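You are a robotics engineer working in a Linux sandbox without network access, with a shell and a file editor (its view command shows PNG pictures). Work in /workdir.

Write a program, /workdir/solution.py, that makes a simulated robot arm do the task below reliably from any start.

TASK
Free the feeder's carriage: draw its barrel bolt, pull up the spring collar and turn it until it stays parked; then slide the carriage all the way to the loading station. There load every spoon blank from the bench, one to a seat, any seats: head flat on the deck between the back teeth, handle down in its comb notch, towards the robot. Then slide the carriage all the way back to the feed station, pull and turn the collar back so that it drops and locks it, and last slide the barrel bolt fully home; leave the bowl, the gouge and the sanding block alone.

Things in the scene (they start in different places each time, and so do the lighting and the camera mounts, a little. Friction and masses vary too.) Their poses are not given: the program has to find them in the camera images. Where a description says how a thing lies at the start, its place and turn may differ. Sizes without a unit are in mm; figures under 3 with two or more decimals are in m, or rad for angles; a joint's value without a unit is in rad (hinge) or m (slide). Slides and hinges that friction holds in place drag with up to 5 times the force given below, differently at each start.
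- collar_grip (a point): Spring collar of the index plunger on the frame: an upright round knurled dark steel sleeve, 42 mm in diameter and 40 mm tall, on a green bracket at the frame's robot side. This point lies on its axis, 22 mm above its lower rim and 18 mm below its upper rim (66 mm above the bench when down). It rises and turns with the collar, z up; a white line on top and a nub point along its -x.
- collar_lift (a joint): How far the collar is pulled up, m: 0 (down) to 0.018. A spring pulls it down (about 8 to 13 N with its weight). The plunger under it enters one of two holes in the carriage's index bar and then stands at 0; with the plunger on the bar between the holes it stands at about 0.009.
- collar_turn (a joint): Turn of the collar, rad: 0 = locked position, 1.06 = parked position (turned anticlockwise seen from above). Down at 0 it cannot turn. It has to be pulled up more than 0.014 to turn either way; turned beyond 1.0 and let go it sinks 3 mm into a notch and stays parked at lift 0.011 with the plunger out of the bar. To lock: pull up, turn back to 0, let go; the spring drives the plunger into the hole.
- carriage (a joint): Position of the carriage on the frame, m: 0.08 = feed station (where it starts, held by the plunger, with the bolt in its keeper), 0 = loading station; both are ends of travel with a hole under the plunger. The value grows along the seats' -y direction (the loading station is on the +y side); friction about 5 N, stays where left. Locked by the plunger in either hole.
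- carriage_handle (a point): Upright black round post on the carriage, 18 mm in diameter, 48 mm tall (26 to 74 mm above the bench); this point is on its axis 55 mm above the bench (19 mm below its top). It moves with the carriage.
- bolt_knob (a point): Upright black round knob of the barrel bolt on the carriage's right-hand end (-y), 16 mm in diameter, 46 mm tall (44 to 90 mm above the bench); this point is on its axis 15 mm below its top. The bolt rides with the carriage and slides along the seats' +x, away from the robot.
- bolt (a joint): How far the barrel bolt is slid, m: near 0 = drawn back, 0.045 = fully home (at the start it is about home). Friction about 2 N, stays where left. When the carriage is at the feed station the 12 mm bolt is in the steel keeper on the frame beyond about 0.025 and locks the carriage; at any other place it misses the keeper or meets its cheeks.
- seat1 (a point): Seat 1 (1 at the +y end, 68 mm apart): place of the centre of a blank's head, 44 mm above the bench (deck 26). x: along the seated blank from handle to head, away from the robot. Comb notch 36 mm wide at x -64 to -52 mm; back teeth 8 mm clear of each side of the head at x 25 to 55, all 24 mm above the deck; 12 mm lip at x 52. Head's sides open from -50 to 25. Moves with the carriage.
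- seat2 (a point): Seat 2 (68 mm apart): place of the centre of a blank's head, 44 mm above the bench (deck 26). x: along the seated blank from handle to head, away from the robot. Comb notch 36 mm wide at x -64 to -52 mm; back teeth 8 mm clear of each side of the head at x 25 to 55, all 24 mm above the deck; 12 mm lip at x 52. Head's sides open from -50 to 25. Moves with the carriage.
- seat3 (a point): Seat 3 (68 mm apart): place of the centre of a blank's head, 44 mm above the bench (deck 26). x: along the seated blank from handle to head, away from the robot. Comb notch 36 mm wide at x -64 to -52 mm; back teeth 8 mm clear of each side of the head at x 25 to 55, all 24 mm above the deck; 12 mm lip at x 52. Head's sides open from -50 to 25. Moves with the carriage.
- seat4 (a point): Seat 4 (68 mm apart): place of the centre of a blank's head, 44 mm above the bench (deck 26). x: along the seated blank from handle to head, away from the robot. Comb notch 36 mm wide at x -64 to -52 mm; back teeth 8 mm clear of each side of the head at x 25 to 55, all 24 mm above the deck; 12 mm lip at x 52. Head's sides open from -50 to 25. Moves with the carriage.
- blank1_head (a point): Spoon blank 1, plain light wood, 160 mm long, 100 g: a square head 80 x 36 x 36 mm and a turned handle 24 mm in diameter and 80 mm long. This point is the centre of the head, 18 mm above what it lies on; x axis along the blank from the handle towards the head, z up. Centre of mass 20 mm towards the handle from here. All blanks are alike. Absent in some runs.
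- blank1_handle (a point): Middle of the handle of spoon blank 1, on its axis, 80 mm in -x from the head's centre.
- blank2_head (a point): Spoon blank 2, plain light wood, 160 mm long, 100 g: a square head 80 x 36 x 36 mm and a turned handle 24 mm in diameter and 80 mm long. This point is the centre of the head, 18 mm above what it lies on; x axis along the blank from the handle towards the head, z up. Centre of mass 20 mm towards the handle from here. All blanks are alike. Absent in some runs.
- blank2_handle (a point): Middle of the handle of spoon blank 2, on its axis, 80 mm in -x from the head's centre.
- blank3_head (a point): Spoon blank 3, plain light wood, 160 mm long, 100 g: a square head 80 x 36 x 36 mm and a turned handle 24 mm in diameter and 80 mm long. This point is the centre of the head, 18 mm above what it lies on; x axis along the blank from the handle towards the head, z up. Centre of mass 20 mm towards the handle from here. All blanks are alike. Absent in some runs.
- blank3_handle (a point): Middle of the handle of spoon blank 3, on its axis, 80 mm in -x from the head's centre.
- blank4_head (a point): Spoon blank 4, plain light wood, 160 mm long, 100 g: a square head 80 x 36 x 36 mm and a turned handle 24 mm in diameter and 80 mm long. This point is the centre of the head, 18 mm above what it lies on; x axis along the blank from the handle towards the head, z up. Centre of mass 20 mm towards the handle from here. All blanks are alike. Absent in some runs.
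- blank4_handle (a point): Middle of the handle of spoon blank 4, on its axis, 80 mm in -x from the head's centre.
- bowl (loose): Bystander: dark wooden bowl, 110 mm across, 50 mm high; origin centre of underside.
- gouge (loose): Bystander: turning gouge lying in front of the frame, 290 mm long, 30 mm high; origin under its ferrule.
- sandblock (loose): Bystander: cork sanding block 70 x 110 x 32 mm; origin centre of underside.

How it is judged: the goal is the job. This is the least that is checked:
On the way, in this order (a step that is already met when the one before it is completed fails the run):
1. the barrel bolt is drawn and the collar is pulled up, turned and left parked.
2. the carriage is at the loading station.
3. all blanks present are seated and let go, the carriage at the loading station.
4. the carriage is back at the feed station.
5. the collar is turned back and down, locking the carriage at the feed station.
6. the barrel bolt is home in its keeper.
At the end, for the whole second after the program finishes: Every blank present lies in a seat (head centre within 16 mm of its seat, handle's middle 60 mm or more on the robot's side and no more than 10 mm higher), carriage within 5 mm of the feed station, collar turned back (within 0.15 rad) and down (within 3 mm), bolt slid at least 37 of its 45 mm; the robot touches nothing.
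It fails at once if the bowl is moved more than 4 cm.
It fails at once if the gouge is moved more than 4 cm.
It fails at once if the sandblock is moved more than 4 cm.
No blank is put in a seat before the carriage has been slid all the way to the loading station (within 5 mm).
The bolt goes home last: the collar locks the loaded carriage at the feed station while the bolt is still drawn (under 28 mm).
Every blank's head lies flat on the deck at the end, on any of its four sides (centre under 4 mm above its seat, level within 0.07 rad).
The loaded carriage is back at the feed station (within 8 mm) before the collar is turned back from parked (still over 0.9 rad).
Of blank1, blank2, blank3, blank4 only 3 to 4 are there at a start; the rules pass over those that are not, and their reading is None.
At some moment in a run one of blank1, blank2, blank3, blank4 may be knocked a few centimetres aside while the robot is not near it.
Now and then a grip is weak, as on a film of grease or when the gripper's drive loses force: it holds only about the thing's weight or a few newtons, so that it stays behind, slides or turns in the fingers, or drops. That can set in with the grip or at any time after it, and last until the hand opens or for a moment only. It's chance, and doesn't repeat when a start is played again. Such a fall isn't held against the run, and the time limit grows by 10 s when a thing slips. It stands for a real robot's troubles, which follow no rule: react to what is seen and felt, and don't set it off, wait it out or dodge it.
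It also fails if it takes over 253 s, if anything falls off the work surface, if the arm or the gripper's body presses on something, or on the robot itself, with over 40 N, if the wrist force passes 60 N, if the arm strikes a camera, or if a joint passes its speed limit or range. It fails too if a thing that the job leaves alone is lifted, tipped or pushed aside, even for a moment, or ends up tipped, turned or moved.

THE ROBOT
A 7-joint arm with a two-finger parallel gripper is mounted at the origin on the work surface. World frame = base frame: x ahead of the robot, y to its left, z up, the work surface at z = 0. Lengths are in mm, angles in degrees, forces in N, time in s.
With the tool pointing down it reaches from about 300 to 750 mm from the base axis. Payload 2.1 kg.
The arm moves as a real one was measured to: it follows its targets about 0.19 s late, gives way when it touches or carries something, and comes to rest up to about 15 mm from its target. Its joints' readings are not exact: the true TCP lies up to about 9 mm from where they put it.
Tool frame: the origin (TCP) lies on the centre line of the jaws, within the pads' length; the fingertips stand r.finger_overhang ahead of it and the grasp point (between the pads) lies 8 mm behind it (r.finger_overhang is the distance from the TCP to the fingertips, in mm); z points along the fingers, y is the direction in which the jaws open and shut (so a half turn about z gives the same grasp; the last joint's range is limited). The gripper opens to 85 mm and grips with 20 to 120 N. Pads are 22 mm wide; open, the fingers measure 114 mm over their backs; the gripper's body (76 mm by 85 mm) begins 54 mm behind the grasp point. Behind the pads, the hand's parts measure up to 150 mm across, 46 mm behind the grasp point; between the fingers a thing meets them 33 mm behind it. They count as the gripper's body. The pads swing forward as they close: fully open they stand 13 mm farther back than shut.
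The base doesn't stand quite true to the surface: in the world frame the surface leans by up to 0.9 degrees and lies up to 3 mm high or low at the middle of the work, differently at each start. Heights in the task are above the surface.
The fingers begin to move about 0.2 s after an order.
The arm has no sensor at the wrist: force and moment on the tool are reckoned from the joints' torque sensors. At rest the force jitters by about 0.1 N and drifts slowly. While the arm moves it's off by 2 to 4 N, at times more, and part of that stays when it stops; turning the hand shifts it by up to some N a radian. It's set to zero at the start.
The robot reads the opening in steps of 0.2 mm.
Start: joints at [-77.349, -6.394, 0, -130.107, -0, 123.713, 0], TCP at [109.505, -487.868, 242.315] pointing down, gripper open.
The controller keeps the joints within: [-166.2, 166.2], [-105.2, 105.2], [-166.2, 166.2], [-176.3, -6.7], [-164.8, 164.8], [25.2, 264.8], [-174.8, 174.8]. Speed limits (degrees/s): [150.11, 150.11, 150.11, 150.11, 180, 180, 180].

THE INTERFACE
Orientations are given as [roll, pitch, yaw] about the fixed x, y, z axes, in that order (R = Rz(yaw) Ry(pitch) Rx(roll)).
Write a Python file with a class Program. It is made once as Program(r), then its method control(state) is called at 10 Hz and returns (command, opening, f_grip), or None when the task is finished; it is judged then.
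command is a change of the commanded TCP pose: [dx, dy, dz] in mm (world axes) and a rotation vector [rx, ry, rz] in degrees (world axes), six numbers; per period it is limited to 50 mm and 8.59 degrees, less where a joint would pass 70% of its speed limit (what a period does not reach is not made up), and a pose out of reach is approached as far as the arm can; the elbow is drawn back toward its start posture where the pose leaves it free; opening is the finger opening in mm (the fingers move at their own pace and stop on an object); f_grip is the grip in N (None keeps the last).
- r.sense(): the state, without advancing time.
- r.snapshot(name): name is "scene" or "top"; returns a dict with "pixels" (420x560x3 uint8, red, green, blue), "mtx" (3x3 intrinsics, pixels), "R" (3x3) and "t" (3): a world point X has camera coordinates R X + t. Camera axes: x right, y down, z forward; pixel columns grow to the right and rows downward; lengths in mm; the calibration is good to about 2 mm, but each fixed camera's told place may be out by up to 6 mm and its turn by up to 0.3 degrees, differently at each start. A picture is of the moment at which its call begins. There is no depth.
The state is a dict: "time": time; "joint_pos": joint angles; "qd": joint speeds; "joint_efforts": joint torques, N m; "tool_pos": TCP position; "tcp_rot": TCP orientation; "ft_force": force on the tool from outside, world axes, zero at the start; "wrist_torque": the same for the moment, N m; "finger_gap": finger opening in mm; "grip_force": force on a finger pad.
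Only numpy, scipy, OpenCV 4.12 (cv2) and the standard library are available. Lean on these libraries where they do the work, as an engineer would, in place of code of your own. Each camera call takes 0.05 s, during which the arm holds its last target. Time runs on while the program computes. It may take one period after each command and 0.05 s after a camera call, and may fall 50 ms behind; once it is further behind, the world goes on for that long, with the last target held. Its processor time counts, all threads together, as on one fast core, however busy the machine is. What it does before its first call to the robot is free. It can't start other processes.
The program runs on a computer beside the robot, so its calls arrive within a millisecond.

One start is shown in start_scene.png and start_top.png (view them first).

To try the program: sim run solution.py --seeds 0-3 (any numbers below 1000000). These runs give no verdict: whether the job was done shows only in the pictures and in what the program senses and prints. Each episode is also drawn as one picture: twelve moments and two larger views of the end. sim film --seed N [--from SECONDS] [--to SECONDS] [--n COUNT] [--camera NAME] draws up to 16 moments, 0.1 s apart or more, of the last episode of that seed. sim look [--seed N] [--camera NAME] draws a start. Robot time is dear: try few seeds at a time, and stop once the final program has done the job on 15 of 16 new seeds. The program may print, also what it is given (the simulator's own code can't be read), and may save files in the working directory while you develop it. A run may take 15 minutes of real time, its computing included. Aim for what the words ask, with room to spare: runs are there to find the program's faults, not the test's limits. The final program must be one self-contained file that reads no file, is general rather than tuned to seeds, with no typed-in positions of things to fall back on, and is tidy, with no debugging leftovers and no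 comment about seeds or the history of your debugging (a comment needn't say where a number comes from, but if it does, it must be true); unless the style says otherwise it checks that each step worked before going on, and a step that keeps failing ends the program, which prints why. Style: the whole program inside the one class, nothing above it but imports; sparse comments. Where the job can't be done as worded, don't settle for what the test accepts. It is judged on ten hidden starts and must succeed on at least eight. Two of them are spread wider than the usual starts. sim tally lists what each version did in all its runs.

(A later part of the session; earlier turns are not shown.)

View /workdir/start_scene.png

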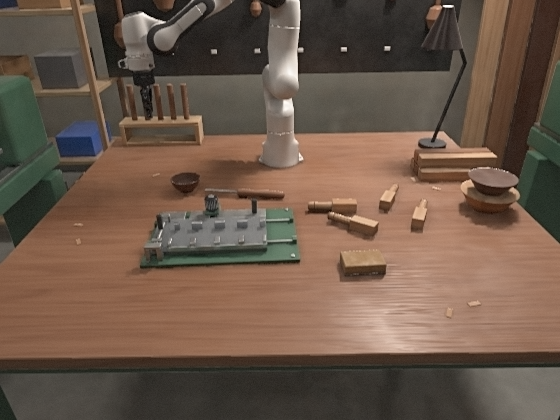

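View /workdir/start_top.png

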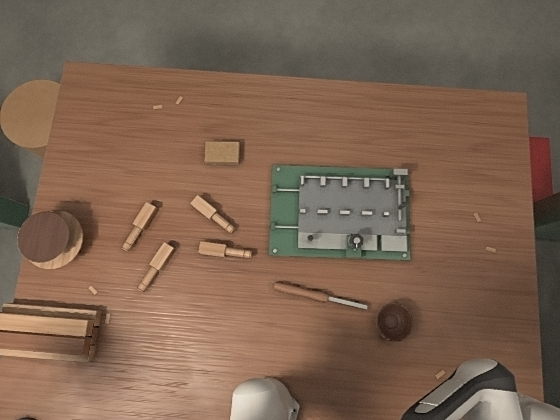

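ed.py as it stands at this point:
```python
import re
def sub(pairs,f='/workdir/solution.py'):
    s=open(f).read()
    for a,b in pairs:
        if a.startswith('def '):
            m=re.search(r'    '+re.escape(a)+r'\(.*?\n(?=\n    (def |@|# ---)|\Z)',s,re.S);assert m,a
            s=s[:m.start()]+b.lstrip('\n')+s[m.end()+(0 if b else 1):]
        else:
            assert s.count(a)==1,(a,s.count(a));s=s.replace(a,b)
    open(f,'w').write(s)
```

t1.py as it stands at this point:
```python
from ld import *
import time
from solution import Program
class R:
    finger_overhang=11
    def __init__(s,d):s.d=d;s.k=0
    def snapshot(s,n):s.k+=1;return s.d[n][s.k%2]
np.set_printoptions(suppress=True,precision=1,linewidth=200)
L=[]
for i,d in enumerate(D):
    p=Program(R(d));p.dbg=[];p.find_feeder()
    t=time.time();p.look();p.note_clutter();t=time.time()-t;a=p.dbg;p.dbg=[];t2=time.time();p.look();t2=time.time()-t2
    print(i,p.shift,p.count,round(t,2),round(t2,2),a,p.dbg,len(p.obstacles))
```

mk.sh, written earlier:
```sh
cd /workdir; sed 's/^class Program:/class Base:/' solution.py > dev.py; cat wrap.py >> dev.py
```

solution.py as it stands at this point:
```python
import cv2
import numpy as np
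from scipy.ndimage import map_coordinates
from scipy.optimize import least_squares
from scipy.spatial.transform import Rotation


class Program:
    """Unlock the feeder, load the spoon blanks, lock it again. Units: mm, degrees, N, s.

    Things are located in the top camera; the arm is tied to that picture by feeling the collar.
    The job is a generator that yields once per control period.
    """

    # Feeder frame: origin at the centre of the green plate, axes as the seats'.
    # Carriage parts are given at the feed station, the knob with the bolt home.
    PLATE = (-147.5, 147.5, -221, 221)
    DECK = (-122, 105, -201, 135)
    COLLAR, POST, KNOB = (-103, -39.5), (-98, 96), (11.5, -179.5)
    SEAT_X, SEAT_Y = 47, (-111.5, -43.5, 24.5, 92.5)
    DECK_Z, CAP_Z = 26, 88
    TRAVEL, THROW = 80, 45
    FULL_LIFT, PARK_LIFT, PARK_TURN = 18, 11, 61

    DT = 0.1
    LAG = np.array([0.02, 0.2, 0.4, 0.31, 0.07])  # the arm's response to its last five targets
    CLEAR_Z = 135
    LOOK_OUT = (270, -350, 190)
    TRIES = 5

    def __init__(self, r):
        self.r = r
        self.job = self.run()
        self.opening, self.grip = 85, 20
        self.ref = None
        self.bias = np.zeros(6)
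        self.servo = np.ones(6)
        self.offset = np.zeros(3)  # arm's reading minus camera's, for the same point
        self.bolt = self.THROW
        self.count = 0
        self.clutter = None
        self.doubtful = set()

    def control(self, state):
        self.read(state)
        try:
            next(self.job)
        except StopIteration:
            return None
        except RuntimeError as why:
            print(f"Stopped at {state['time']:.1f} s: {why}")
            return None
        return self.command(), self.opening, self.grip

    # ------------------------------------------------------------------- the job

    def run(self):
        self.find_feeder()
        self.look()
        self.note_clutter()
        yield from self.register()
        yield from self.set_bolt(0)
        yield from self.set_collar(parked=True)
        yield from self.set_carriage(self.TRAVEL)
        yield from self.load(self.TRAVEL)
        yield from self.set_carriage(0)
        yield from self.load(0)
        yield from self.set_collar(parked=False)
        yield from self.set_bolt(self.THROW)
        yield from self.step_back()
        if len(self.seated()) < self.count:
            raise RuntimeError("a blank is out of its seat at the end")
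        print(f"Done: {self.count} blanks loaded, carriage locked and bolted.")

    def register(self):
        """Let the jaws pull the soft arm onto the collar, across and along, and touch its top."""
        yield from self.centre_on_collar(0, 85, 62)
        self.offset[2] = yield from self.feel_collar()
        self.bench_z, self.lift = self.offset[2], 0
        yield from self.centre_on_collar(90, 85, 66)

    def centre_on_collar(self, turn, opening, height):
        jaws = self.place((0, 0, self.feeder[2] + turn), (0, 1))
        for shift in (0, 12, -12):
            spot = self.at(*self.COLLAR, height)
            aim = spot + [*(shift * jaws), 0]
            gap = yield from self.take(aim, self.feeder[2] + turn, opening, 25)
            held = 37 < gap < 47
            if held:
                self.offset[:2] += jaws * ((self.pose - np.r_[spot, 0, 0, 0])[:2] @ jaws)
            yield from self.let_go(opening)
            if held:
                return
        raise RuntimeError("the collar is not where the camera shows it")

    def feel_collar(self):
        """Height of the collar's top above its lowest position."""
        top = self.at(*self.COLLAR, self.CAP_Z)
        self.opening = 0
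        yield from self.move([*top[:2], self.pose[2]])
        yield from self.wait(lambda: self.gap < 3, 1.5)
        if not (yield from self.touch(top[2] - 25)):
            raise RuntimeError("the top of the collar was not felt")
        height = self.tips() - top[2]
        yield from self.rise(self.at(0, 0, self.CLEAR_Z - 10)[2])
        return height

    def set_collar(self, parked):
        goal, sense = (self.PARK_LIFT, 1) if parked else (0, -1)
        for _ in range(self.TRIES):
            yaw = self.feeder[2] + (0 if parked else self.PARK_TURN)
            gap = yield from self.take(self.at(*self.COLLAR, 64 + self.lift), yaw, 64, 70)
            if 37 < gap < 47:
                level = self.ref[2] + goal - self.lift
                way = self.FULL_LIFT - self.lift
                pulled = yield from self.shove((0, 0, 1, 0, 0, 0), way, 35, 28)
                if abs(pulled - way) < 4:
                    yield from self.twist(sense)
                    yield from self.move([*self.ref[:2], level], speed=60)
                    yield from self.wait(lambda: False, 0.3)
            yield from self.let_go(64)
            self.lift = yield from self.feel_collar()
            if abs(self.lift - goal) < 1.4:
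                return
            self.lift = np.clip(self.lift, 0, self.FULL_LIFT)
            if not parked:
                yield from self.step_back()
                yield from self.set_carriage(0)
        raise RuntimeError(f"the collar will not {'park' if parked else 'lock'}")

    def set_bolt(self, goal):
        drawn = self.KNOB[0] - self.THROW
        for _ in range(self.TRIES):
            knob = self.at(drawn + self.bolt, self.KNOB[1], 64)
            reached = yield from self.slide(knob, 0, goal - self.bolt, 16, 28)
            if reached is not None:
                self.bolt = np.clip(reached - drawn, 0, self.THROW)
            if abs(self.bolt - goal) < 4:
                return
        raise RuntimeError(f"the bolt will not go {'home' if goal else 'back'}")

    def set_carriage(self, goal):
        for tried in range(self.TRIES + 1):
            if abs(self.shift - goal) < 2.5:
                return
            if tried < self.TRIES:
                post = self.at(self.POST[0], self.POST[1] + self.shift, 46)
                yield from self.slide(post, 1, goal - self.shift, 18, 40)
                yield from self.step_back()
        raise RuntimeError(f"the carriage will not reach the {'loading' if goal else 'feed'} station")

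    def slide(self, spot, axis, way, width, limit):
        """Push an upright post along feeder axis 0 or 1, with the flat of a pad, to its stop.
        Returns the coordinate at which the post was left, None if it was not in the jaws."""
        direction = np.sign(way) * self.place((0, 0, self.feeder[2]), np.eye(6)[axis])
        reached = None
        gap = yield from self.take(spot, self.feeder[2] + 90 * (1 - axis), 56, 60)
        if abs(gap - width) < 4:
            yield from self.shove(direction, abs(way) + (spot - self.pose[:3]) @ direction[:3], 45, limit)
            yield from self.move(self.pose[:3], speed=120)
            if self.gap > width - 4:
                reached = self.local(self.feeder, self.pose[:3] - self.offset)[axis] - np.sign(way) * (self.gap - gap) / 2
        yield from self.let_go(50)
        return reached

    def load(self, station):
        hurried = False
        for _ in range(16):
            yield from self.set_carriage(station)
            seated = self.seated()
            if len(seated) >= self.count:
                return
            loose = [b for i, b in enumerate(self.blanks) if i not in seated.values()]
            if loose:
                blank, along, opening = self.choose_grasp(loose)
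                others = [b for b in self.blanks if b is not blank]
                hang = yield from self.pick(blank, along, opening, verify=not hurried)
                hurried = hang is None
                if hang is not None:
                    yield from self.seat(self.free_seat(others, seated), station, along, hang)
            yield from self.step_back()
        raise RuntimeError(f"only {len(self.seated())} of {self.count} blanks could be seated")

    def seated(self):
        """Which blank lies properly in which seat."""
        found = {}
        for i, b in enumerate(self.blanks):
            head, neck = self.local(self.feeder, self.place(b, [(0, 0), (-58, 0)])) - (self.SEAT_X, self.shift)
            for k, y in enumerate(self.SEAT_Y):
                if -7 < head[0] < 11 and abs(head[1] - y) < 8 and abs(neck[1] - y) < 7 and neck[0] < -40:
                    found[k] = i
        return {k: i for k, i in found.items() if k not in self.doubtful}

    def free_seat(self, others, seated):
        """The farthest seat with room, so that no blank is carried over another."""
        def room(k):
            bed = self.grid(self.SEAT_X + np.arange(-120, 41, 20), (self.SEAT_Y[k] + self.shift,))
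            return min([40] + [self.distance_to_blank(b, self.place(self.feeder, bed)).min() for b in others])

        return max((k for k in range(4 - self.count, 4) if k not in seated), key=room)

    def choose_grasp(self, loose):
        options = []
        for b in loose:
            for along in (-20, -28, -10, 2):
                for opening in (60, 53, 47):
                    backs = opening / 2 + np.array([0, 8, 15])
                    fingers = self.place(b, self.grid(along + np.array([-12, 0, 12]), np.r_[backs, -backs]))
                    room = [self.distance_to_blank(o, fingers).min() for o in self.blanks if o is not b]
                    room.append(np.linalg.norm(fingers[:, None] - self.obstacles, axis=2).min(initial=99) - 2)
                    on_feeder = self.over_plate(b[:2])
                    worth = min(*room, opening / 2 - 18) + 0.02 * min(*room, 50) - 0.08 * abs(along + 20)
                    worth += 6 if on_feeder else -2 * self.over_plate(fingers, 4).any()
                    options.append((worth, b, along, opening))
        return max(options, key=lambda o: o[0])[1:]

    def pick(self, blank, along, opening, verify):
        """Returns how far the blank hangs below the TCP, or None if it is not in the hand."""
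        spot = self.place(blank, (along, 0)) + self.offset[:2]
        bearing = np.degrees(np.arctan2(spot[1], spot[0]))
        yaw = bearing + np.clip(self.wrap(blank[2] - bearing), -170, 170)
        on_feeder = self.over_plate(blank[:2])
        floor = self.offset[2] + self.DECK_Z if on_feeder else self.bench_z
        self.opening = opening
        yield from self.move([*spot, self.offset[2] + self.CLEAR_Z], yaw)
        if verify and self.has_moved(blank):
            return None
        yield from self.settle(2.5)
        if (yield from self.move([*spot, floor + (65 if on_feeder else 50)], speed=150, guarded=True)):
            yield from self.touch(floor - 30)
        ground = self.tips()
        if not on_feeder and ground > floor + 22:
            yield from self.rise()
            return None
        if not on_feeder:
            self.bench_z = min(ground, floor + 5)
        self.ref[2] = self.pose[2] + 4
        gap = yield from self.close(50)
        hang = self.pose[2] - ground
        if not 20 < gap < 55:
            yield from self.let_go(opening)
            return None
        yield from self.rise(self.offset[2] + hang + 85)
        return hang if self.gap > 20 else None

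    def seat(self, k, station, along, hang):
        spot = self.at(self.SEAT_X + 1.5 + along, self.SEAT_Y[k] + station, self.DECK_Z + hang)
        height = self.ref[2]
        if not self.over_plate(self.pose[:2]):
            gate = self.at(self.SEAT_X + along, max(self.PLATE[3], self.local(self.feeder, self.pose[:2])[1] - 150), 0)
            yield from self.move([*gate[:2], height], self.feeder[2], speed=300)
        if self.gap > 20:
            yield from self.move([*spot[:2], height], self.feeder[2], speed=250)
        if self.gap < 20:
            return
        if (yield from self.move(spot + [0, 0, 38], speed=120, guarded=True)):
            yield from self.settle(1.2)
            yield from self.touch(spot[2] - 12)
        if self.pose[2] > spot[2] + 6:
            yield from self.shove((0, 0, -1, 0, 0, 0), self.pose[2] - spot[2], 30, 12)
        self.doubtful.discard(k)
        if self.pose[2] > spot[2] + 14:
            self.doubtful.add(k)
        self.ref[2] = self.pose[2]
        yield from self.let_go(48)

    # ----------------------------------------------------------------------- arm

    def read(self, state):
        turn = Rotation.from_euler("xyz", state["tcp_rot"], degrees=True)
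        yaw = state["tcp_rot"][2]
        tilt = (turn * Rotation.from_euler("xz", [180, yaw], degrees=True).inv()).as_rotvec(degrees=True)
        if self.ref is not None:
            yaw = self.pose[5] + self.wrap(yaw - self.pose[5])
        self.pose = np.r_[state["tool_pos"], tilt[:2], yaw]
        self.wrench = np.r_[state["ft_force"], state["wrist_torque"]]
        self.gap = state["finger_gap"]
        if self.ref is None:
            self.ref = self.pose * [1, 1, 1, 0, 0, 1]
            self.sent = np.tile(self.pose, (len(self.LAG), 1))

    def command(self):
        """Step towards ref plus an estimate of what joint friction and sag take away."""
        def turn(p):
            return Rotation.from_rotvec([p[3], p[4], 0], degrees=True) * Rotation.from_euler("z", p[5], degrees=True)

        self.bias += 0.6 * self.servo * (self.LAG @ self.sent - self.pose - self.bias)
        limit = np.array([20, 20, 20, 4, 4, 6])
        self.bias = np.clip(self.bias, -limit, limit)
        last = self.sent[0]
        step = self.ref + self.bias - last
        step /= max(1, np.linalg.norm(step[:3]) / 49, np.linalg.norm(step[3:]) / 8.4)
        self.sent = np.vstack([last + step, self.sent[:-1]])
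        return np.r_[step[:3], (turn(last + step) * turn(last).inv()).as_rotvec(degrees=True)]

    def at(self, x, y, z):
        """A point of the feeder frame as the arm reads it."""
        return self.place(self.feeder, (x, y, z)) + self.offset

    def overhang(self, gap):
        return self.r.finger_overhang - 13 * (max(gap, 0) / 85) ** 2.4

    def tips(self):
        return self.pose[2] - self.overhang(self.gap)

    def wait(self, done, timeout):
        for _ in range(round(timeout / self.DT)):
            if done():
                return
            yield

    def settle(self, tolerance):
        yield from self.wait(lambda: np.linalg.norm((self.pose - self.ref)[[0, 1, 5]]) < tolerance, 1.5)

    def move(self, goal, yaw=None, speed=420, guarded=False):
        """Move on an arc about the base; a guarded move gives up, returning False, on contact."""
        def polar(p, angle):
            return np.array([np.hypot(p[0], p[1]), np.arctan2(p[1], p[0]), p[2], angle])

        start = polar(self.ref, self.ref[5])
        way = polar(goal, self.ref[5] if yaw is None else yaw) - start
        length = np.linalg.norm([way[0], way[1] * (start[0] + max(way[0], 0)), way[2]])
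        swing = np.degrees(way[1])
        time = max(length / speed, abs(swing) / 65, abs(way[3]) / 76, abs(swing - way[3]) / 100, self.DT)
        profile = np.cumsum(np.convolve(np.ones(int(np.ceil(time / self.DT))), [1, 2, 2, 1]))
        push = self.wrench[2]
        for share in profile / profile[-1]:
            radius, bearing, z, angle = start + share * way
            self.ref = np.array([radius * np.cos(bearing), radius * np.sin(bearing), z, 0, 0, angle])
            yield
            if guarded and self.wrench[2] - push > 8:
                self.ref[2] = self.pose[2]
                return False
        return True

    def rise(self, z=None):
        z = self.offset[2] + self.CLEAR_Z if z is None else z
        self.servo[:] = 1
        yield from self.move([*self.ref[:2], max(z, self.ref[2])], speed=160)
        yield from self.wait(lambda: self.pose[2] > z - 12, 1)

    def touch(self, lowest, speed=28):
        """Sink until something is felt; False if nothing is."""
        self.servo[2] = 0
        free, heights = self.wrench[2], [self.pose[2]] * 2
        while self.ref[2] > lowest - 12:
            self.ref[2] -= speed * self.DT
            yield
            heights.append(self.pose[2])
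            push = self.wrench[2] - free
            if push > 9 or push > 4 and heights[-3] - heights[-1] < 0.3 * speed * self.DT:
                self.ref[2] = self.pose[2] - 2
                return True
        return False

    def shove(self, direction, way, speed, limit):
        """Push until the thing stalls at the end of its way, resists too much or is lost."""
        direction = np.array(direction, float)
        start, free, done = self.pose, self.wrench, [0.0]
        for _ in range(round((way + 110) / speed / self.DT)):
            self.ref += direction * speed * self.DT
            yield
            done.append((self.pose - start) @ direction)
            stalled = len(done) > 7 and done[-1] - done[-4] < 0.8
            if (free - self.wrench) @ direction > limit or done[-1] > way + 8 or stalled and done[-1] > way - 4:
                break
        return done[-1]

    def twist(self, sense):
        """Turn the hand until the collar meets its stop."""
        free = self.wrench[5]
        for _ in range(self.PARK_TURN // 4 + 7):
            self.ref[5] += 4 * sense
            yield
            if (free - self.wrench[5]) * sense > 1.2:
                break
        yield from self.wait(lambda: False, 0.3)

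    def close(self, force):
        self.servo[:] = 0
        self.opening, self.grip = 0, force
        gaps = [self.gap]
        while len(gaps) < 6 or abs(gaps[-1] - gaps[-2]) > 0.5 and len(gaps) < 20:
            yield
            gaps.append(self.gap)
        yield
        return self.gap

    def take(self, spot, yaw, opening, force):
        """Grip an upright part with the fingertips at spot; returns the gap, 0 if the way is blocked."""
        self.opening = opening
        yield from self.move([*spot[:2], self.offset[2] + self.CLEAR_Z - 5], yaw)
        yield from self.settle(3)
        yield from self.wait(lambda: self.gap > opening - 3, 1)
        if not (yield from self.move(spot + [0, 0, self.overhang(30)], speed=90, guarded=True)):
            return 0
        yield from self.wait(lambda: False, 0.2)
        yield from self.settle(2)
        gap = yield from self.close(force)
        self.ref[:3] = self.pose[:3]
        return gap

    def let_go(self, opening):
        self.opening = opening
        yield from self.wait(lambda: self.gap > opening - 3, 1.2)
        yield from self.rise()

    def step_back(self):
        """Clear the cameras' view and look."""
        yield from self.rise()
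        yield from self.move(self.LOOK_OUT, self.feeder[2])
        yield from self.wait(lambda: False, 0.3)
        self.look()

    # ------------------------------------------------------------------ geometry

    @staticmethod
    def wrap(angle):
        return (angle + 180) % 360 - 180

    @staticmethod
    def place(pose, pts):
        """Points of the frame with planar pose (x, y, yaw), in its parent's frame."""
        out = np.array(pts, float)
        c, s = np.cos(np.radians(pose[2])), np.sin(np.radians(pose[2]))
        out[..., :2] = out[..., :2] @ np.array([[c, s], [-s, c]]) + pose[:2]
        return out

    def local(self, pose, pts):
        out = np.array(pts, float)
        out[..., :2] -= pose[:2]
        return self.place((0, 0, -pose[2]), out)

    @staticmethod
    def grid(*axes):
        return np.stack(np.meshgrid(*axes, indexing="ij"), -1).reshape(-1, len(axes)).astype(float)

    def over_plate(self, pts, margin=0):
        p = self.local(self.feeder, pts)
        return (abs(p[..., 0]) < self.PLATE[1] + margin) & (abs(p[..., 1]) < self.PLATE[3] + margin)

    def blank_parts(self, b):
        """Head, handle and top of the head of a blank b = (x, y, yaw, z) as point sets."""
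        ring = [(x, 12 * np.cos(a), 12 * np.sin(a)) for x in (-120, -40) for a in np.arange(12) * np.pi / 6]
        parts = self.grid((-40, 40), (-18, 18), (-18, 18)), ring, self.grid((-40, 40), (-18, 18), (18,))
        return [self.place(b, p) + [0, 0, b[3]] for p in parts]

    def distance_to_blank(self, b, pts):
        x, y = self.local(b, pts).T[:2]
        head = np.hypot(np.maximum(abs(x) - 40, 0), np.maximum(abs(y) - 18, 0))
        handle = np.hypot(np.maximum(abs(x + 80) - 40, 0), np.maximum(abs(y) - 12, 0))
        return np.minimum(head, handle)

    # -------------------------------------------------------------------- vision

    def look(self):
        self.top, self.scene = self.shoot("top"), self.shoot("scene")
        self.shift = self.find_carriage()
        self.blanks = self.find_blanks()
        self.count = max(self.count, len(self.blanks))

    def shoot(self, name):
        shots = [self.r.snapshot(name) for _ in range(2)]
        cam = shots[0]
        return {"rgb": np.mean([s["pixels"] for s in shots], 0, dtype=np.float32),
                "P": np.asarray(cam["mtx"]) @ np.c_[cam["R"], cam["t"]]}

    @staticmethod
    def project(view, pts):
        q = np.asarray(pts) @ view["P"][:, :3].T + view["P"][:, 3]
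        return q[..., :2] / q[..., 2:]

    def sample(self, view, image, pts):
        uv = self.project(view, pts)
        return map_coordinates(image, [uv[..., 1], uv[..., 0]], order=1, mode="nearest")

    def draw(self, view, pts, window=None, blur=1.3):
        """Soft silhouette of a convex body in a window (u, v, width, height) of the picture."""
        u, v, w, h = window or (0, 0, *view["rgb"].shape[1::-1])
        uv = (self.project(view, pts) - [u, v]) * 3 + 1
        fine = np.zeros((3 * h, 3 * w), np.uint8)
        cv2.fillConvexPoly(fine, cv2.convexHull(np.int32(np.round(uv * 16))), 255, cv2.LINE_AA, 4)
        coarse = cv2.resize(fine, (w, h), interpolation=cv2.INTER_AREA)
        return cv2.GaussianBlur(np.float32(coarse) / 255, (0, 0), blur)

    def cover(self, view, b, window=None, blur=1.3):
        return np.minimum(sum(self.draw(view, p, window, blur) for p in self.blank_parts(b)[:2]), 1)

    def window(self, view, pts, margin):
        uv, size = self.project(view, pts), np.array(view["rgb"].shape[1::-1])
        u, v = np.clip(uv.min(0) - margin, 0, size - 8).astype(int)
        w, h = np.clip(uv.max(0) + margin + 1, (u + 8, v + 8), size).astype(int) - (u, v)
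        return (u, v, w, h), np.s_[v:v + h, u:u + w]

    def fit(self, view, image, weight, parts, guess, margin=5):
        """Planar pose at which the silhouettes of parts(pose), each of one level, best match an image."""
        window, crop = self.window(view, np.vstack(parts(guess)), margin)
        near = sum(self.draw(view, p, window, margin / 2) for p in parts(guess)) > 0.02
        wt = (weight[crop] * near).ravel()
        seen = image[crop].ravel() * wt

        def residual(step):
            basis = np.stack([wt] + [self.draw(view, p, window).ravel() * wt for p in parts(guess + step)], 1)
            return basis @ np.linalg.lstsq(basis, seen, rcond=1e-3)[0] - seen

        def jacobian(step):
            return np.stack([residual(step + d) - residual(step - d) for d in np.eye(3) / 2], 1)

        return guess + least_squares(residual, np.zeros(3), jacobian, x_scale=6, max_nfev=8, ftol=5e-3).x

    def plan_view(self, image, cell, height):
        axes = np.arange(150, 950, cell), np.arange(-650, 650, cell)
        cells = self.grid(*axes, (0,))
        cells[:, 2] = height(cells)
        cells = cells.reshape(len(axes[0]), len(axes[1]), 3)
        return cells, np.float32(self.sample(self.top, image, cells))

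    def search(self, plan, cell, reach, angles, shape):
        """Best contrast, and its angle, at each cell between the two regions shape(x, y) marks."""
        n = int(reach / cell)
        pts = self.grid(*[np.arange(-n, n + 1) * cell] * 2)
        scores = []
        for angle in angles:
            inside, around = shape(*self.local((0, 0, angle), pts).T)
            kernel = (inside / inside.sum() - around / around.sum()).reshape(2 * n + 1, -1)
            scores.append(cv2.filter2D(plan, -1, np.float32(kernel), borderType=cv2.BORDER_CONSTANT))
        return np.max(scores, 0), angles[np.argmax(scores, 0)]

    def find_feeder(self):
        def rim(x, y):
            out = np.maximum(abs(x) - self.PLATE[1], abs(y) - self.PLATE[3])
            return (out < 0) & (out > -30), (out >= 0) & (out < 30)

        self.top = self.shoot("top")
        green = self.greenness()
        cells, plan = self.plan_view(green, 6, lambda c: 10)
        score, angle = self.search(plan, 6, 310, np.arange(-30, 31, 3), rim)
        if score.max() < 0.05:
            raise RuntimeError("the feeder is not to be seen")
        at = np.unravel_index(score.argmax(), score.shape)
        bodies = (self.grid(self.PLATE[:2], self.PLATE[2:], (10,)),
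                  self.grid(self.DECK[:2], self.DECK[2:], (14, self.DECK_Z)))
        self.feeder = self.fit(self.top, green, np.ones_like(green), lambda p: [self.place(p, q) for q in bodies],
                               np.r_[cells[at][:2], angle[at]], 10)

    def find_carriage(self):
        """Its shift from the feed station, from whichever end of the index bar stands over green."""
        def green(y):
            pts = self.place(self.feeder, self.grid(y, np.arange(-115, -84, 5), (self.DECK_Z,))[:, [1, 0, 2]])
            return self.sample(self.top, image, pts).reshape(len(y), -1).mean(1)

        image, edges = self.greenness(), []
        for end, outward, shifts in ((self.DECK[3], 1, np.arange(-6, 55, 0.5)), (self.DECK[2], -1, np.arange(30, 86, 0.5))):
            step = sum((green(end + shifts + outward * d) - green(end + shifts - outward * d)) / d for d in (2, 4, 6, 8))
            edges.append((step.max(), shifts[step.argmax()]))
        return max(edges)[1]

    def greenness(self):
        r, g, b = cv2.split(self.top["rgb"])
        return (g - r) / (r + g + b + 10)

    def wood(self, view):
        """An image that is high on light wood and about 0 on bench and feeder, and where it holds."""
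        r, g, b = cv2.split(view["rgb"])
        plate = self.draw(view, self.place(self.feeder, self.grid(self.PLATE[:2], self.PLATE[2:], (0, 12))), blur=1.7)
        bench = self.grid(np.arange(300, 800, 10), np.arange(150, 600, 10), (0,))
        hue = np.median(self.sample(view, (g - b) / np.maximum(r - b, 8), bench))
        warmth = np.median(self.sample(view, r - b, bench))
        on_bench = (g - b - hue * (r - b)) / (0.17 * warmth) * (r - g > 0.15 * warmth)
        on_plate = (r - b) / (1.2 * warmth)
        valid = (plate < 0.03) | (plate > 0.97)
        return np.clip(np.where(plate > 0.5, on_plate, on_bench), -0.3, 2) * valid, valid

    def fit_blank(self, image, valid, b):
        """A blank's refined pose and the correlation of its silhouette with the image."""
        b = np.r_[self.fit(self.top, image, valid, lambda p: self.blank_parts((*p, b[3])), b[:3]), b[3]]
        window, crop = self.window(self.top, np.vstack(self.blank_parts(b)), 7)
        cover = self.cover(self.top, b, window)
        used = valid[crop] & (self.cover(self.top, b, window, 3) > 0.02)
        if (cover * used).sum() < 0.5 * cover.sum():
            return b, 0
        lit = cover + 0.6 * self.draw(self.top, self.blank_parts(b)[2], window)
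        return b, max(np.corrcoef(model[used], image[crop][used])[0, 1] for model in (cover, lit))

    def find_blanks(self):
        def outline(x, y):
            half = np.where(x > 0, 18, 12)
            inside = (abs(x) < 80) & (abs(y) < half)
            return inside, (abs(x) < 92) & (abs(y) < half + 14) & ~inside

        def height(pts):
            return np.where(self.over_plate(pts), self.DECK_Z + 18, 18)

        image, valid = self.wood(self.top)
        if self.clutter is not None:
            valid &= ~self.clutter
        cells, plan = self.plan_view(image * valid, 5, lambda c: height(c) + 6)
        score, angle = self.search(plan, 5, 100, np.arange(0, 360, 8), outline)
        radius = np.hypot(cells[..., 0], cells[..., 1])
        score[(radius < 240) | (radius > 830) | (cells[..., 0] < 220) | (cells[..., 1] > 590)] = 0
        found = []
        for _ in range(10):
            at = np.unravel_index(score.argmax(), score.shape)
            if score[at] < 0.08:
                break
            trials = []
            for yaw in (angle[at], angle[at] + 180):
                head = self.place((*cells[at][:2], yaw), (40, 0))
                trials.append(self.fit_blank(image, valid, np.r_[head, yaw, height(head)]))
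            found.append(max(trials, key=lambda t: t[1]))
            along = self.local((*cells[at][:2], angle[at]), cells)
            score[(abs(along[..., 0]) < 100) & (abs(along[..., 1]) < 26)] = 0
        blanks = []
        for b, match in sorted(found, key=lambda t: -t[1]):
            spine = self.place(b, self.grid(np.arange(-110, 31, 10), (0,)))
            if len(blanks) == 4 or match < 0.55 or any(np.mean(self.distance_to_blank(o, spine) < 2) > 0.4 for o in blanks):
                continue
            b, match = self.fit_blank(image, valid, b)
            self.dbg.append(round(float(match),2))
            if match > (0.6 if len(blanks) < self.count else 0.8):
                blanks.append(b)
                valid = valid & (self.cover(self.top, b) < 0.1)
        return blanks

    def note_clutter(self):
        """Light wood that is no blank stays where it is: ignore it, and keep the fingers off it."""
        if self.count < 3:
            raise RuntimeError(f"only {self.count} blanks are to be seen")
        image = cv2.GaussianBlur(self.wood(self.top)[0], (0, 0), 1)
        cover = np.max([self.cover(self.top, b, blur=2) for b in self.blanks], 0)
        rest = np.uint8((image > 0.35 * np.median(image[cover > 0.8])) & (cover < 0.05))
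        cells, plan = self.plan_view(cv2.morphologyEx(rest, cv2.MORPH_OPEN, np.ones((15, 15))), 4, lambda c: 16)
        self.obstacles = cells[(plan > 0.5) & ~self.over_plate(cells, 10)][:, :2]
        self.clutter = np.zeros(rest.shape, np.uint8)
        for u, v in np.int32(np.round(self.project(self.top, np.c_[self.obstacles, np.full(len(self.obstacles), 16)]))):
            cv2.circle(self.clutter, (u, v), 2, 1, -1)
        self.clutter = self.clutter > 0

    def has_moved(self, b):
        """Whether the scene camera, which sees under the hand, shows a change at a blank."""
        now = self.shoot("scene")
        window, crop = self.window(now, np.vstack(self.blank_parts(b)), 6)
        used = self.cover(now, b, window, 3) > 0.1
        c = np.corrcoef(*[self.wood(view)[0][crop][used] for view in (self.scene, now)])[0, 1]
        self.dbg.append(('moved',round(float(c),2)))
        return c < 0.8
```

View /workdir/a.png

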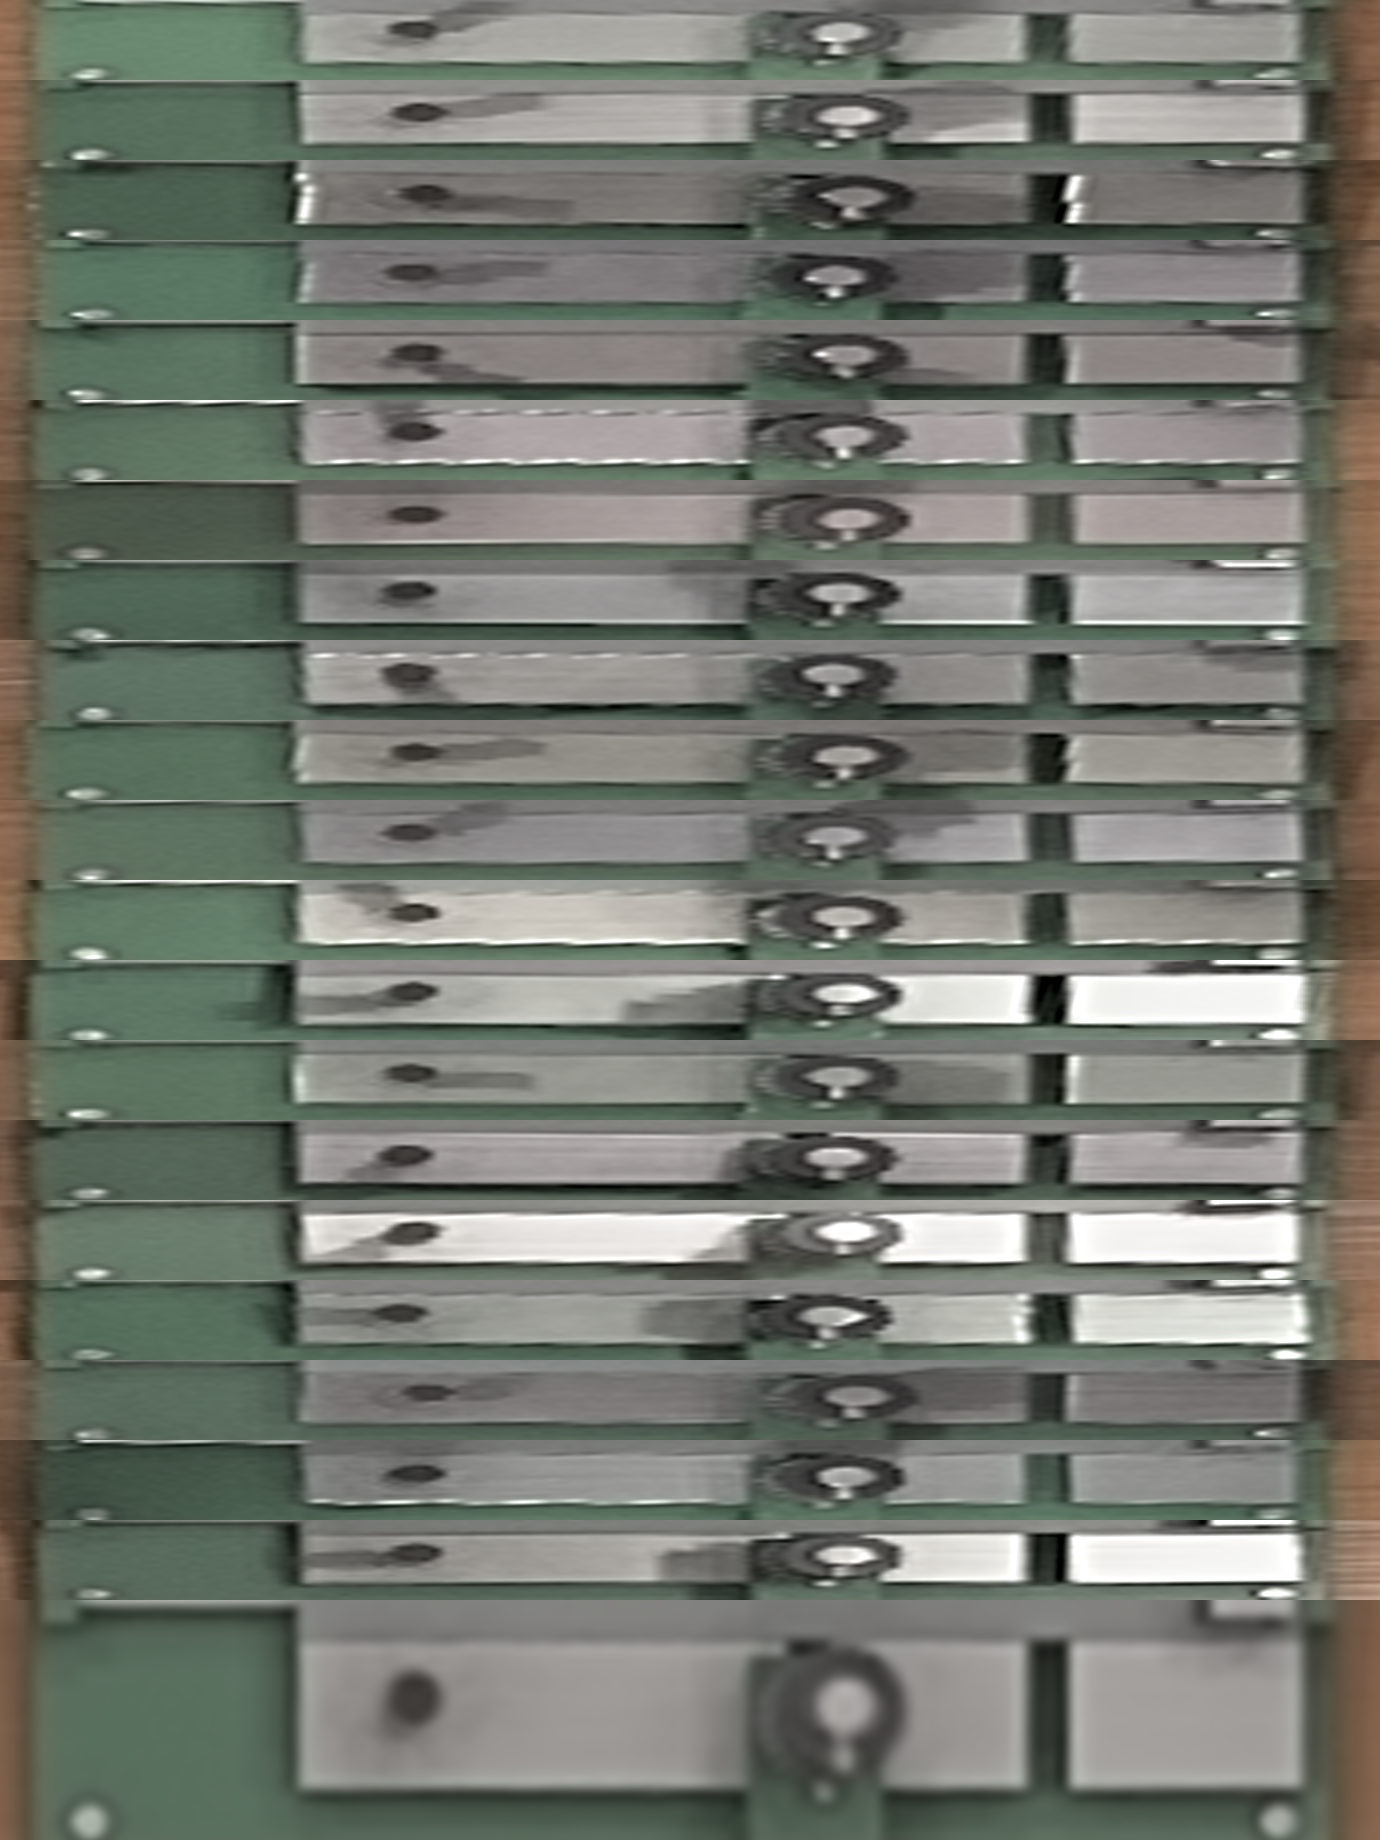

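```bash
cd /workdir; python3 - <<'E'
from ed import sub
sub([('def find_carriage','''
    def find_carriage(self):
        """Its shift from the feed station, from the ends of the bright index bar."""
        shifts = np.arange(-5, self.TRAVEL + 5.1, 0.25)
        image = np.log(self.top["rgb"][..., 0] + 40)

        def red(y):
            pts = self.place(self.feeder, self.grid(np.arange(-115, -84, 3), y + shifts, (self.DECK_Z,)))
            return self.sample(self.top, image, pts).reshape(-1, len(shifts)).mean(0)

        low, high = self.DECK[2:]
        edges = sum(red(low + d) - red(low - d) + red(high - d) - red(high + d) for d in (1.5, 3))
        return shifts[edges.argmax()]
'''),
('def greenness',''),
('        green = self.greenness()\n','''        r, g, b = cv2.split(self.top["rgb"])
        green = (g - r) / (r + g + b + 10)
'''),
("(-122, 105, -201, 135)","(-122, 105, -204, 130.5)"),
("(11.5, -179.5)","(15, -179.5)"),
("        self.bias += 0.6 * self.servo *","        speed = np.linalg.norm(self.sent[0, :3] - self.sent[-1, :3]) / (4 * self.DT)\n        self.bias += 0.6 / (1 + (speed / 100) ** 2) * self.servo *"),
("[1, 2, 2, 1]","[1, 2, 3, 2, 1]"),
])
E
OMP_NUM_THREADS=1 python3 t1.py | awk '{printf "%s/%s ", $2,$3}'; sh mk.sh; sim run dev.py --seeds 0
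```

```text
-0.5/4 -1.0/4 -0.5/4 -0.75/3 0.5/4 -0.75/3 -0.25/3 -0.25/3 -1.75/4 0.25/4 -1.25/4 -0.25/4 0.25/4 1.0/3 -0.25/4 -0.25/4 -0.5/4 0.0/3 -1.5/4 -0.25/4 0.0/3 -1.25/4 -0.25/4 0.0/3 -0.25/3 0.25/3 -0.5/3 -0.5/3 -0.5/3 0.25/4 0.0/3 -0.25/4 -0.25/3 -1.0/4 0.5/4 -0.75/3 -0.5/4 0.75/3 0.5/4 -0.25/3 seed 0: ran (165.42 s, 4.22 s of it while the program computed)
  peaks (forces smoothed over 0.04 s; joint_speed as a share of its limit): {'wrist_N': 31.32, 'joint_speed': 0.48}
  printed:
    0.0 look shift -1.0 (344 355 -176) (426 135 178) (461 452 128) (623 295 -7) 0.91
    9.3 feel_collar 1.5 
    14.6 register  (array([-4.5, -8. ,  1.5]), array([ 529.6, -226.3,   -3.6]))
    19.9 shove 46.2 way 45.8
    22.0 slide -29.3 
    27.9 shove 18.7 way 18.0
    30.0 twist  63.4
    35.4 feel_collar 10.3 
    42.8 shove 81.3 way 79.8
    45.1 slide 176.6 
    47.2 look shift 79.0 (342 354 -178) (392 458 136) (427 135 178) (623 294 -7) 0.91
    56.3 pick 9.8 along -20 open 60 gap 35.8 bench 3.6
    68.0 look shift 79.0 (342 354 -178) (392 458 136) (623 294 -6) S0(2.8 1.3 -0.5) 0.9
    76.8 pick 10.4 along -20 open 60 gap 35.6 bench 4.4
    86.5 look shift 79.0 (342 354 -178) (392 458 136) S0(2.9 1.5 -0.4) S1(2.0 1.7 2.1) 0.9
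    95.4 pick 9.4 along -20 open 60 gap 35.4 bench 5.5
    107.0 look shift 79.0 (392 458 137) S0(2.9 1.5 -0.4) S1(1.9 1.8 2.1) S2(0.4 0.4 -1.1) 0.93
    115.9 pick 9.6 along -20 open 60 gap 35.4 bench 6.0
    127.1 look shift 79.0 S0(2.9 1.5 -0.4) S1(1.9 1.8 2.1) S2(0.4 0.6 -1.0) S3(1.6 -0.4 -1.7) 0.98
    135.2 shove 80.8 way 80.0
    137.4 slide 96.0 
    139.3 look shift -1.0 S0(2.6 1.1 -0.2) S1(2.0 1.6 2.6) S2(0.5 0.2 -0.8) S3(1.3 -0.5 -1.2) 0.97
    145.1 shove 8.5 way 7.7
    147.2 twist  -2.4
    153.0 feel_collar 0.0 
    158.9 shove 45.1 way 43.1
    161.0 slide 16.1 
    163.4 look shift -1.0 S0(2.6 1.2 -0.1) S1(2.1 1.6 2.6) S2(0.5 0.2 -0.9) S3(1.3 -0.4 -1.2) 0.97
    Done: 4 blanks loaded, carriage locked and bolted.
    log 106_45
seed 0 drawn, picture: /workdir/pics/film_44_0.png
1 run
```

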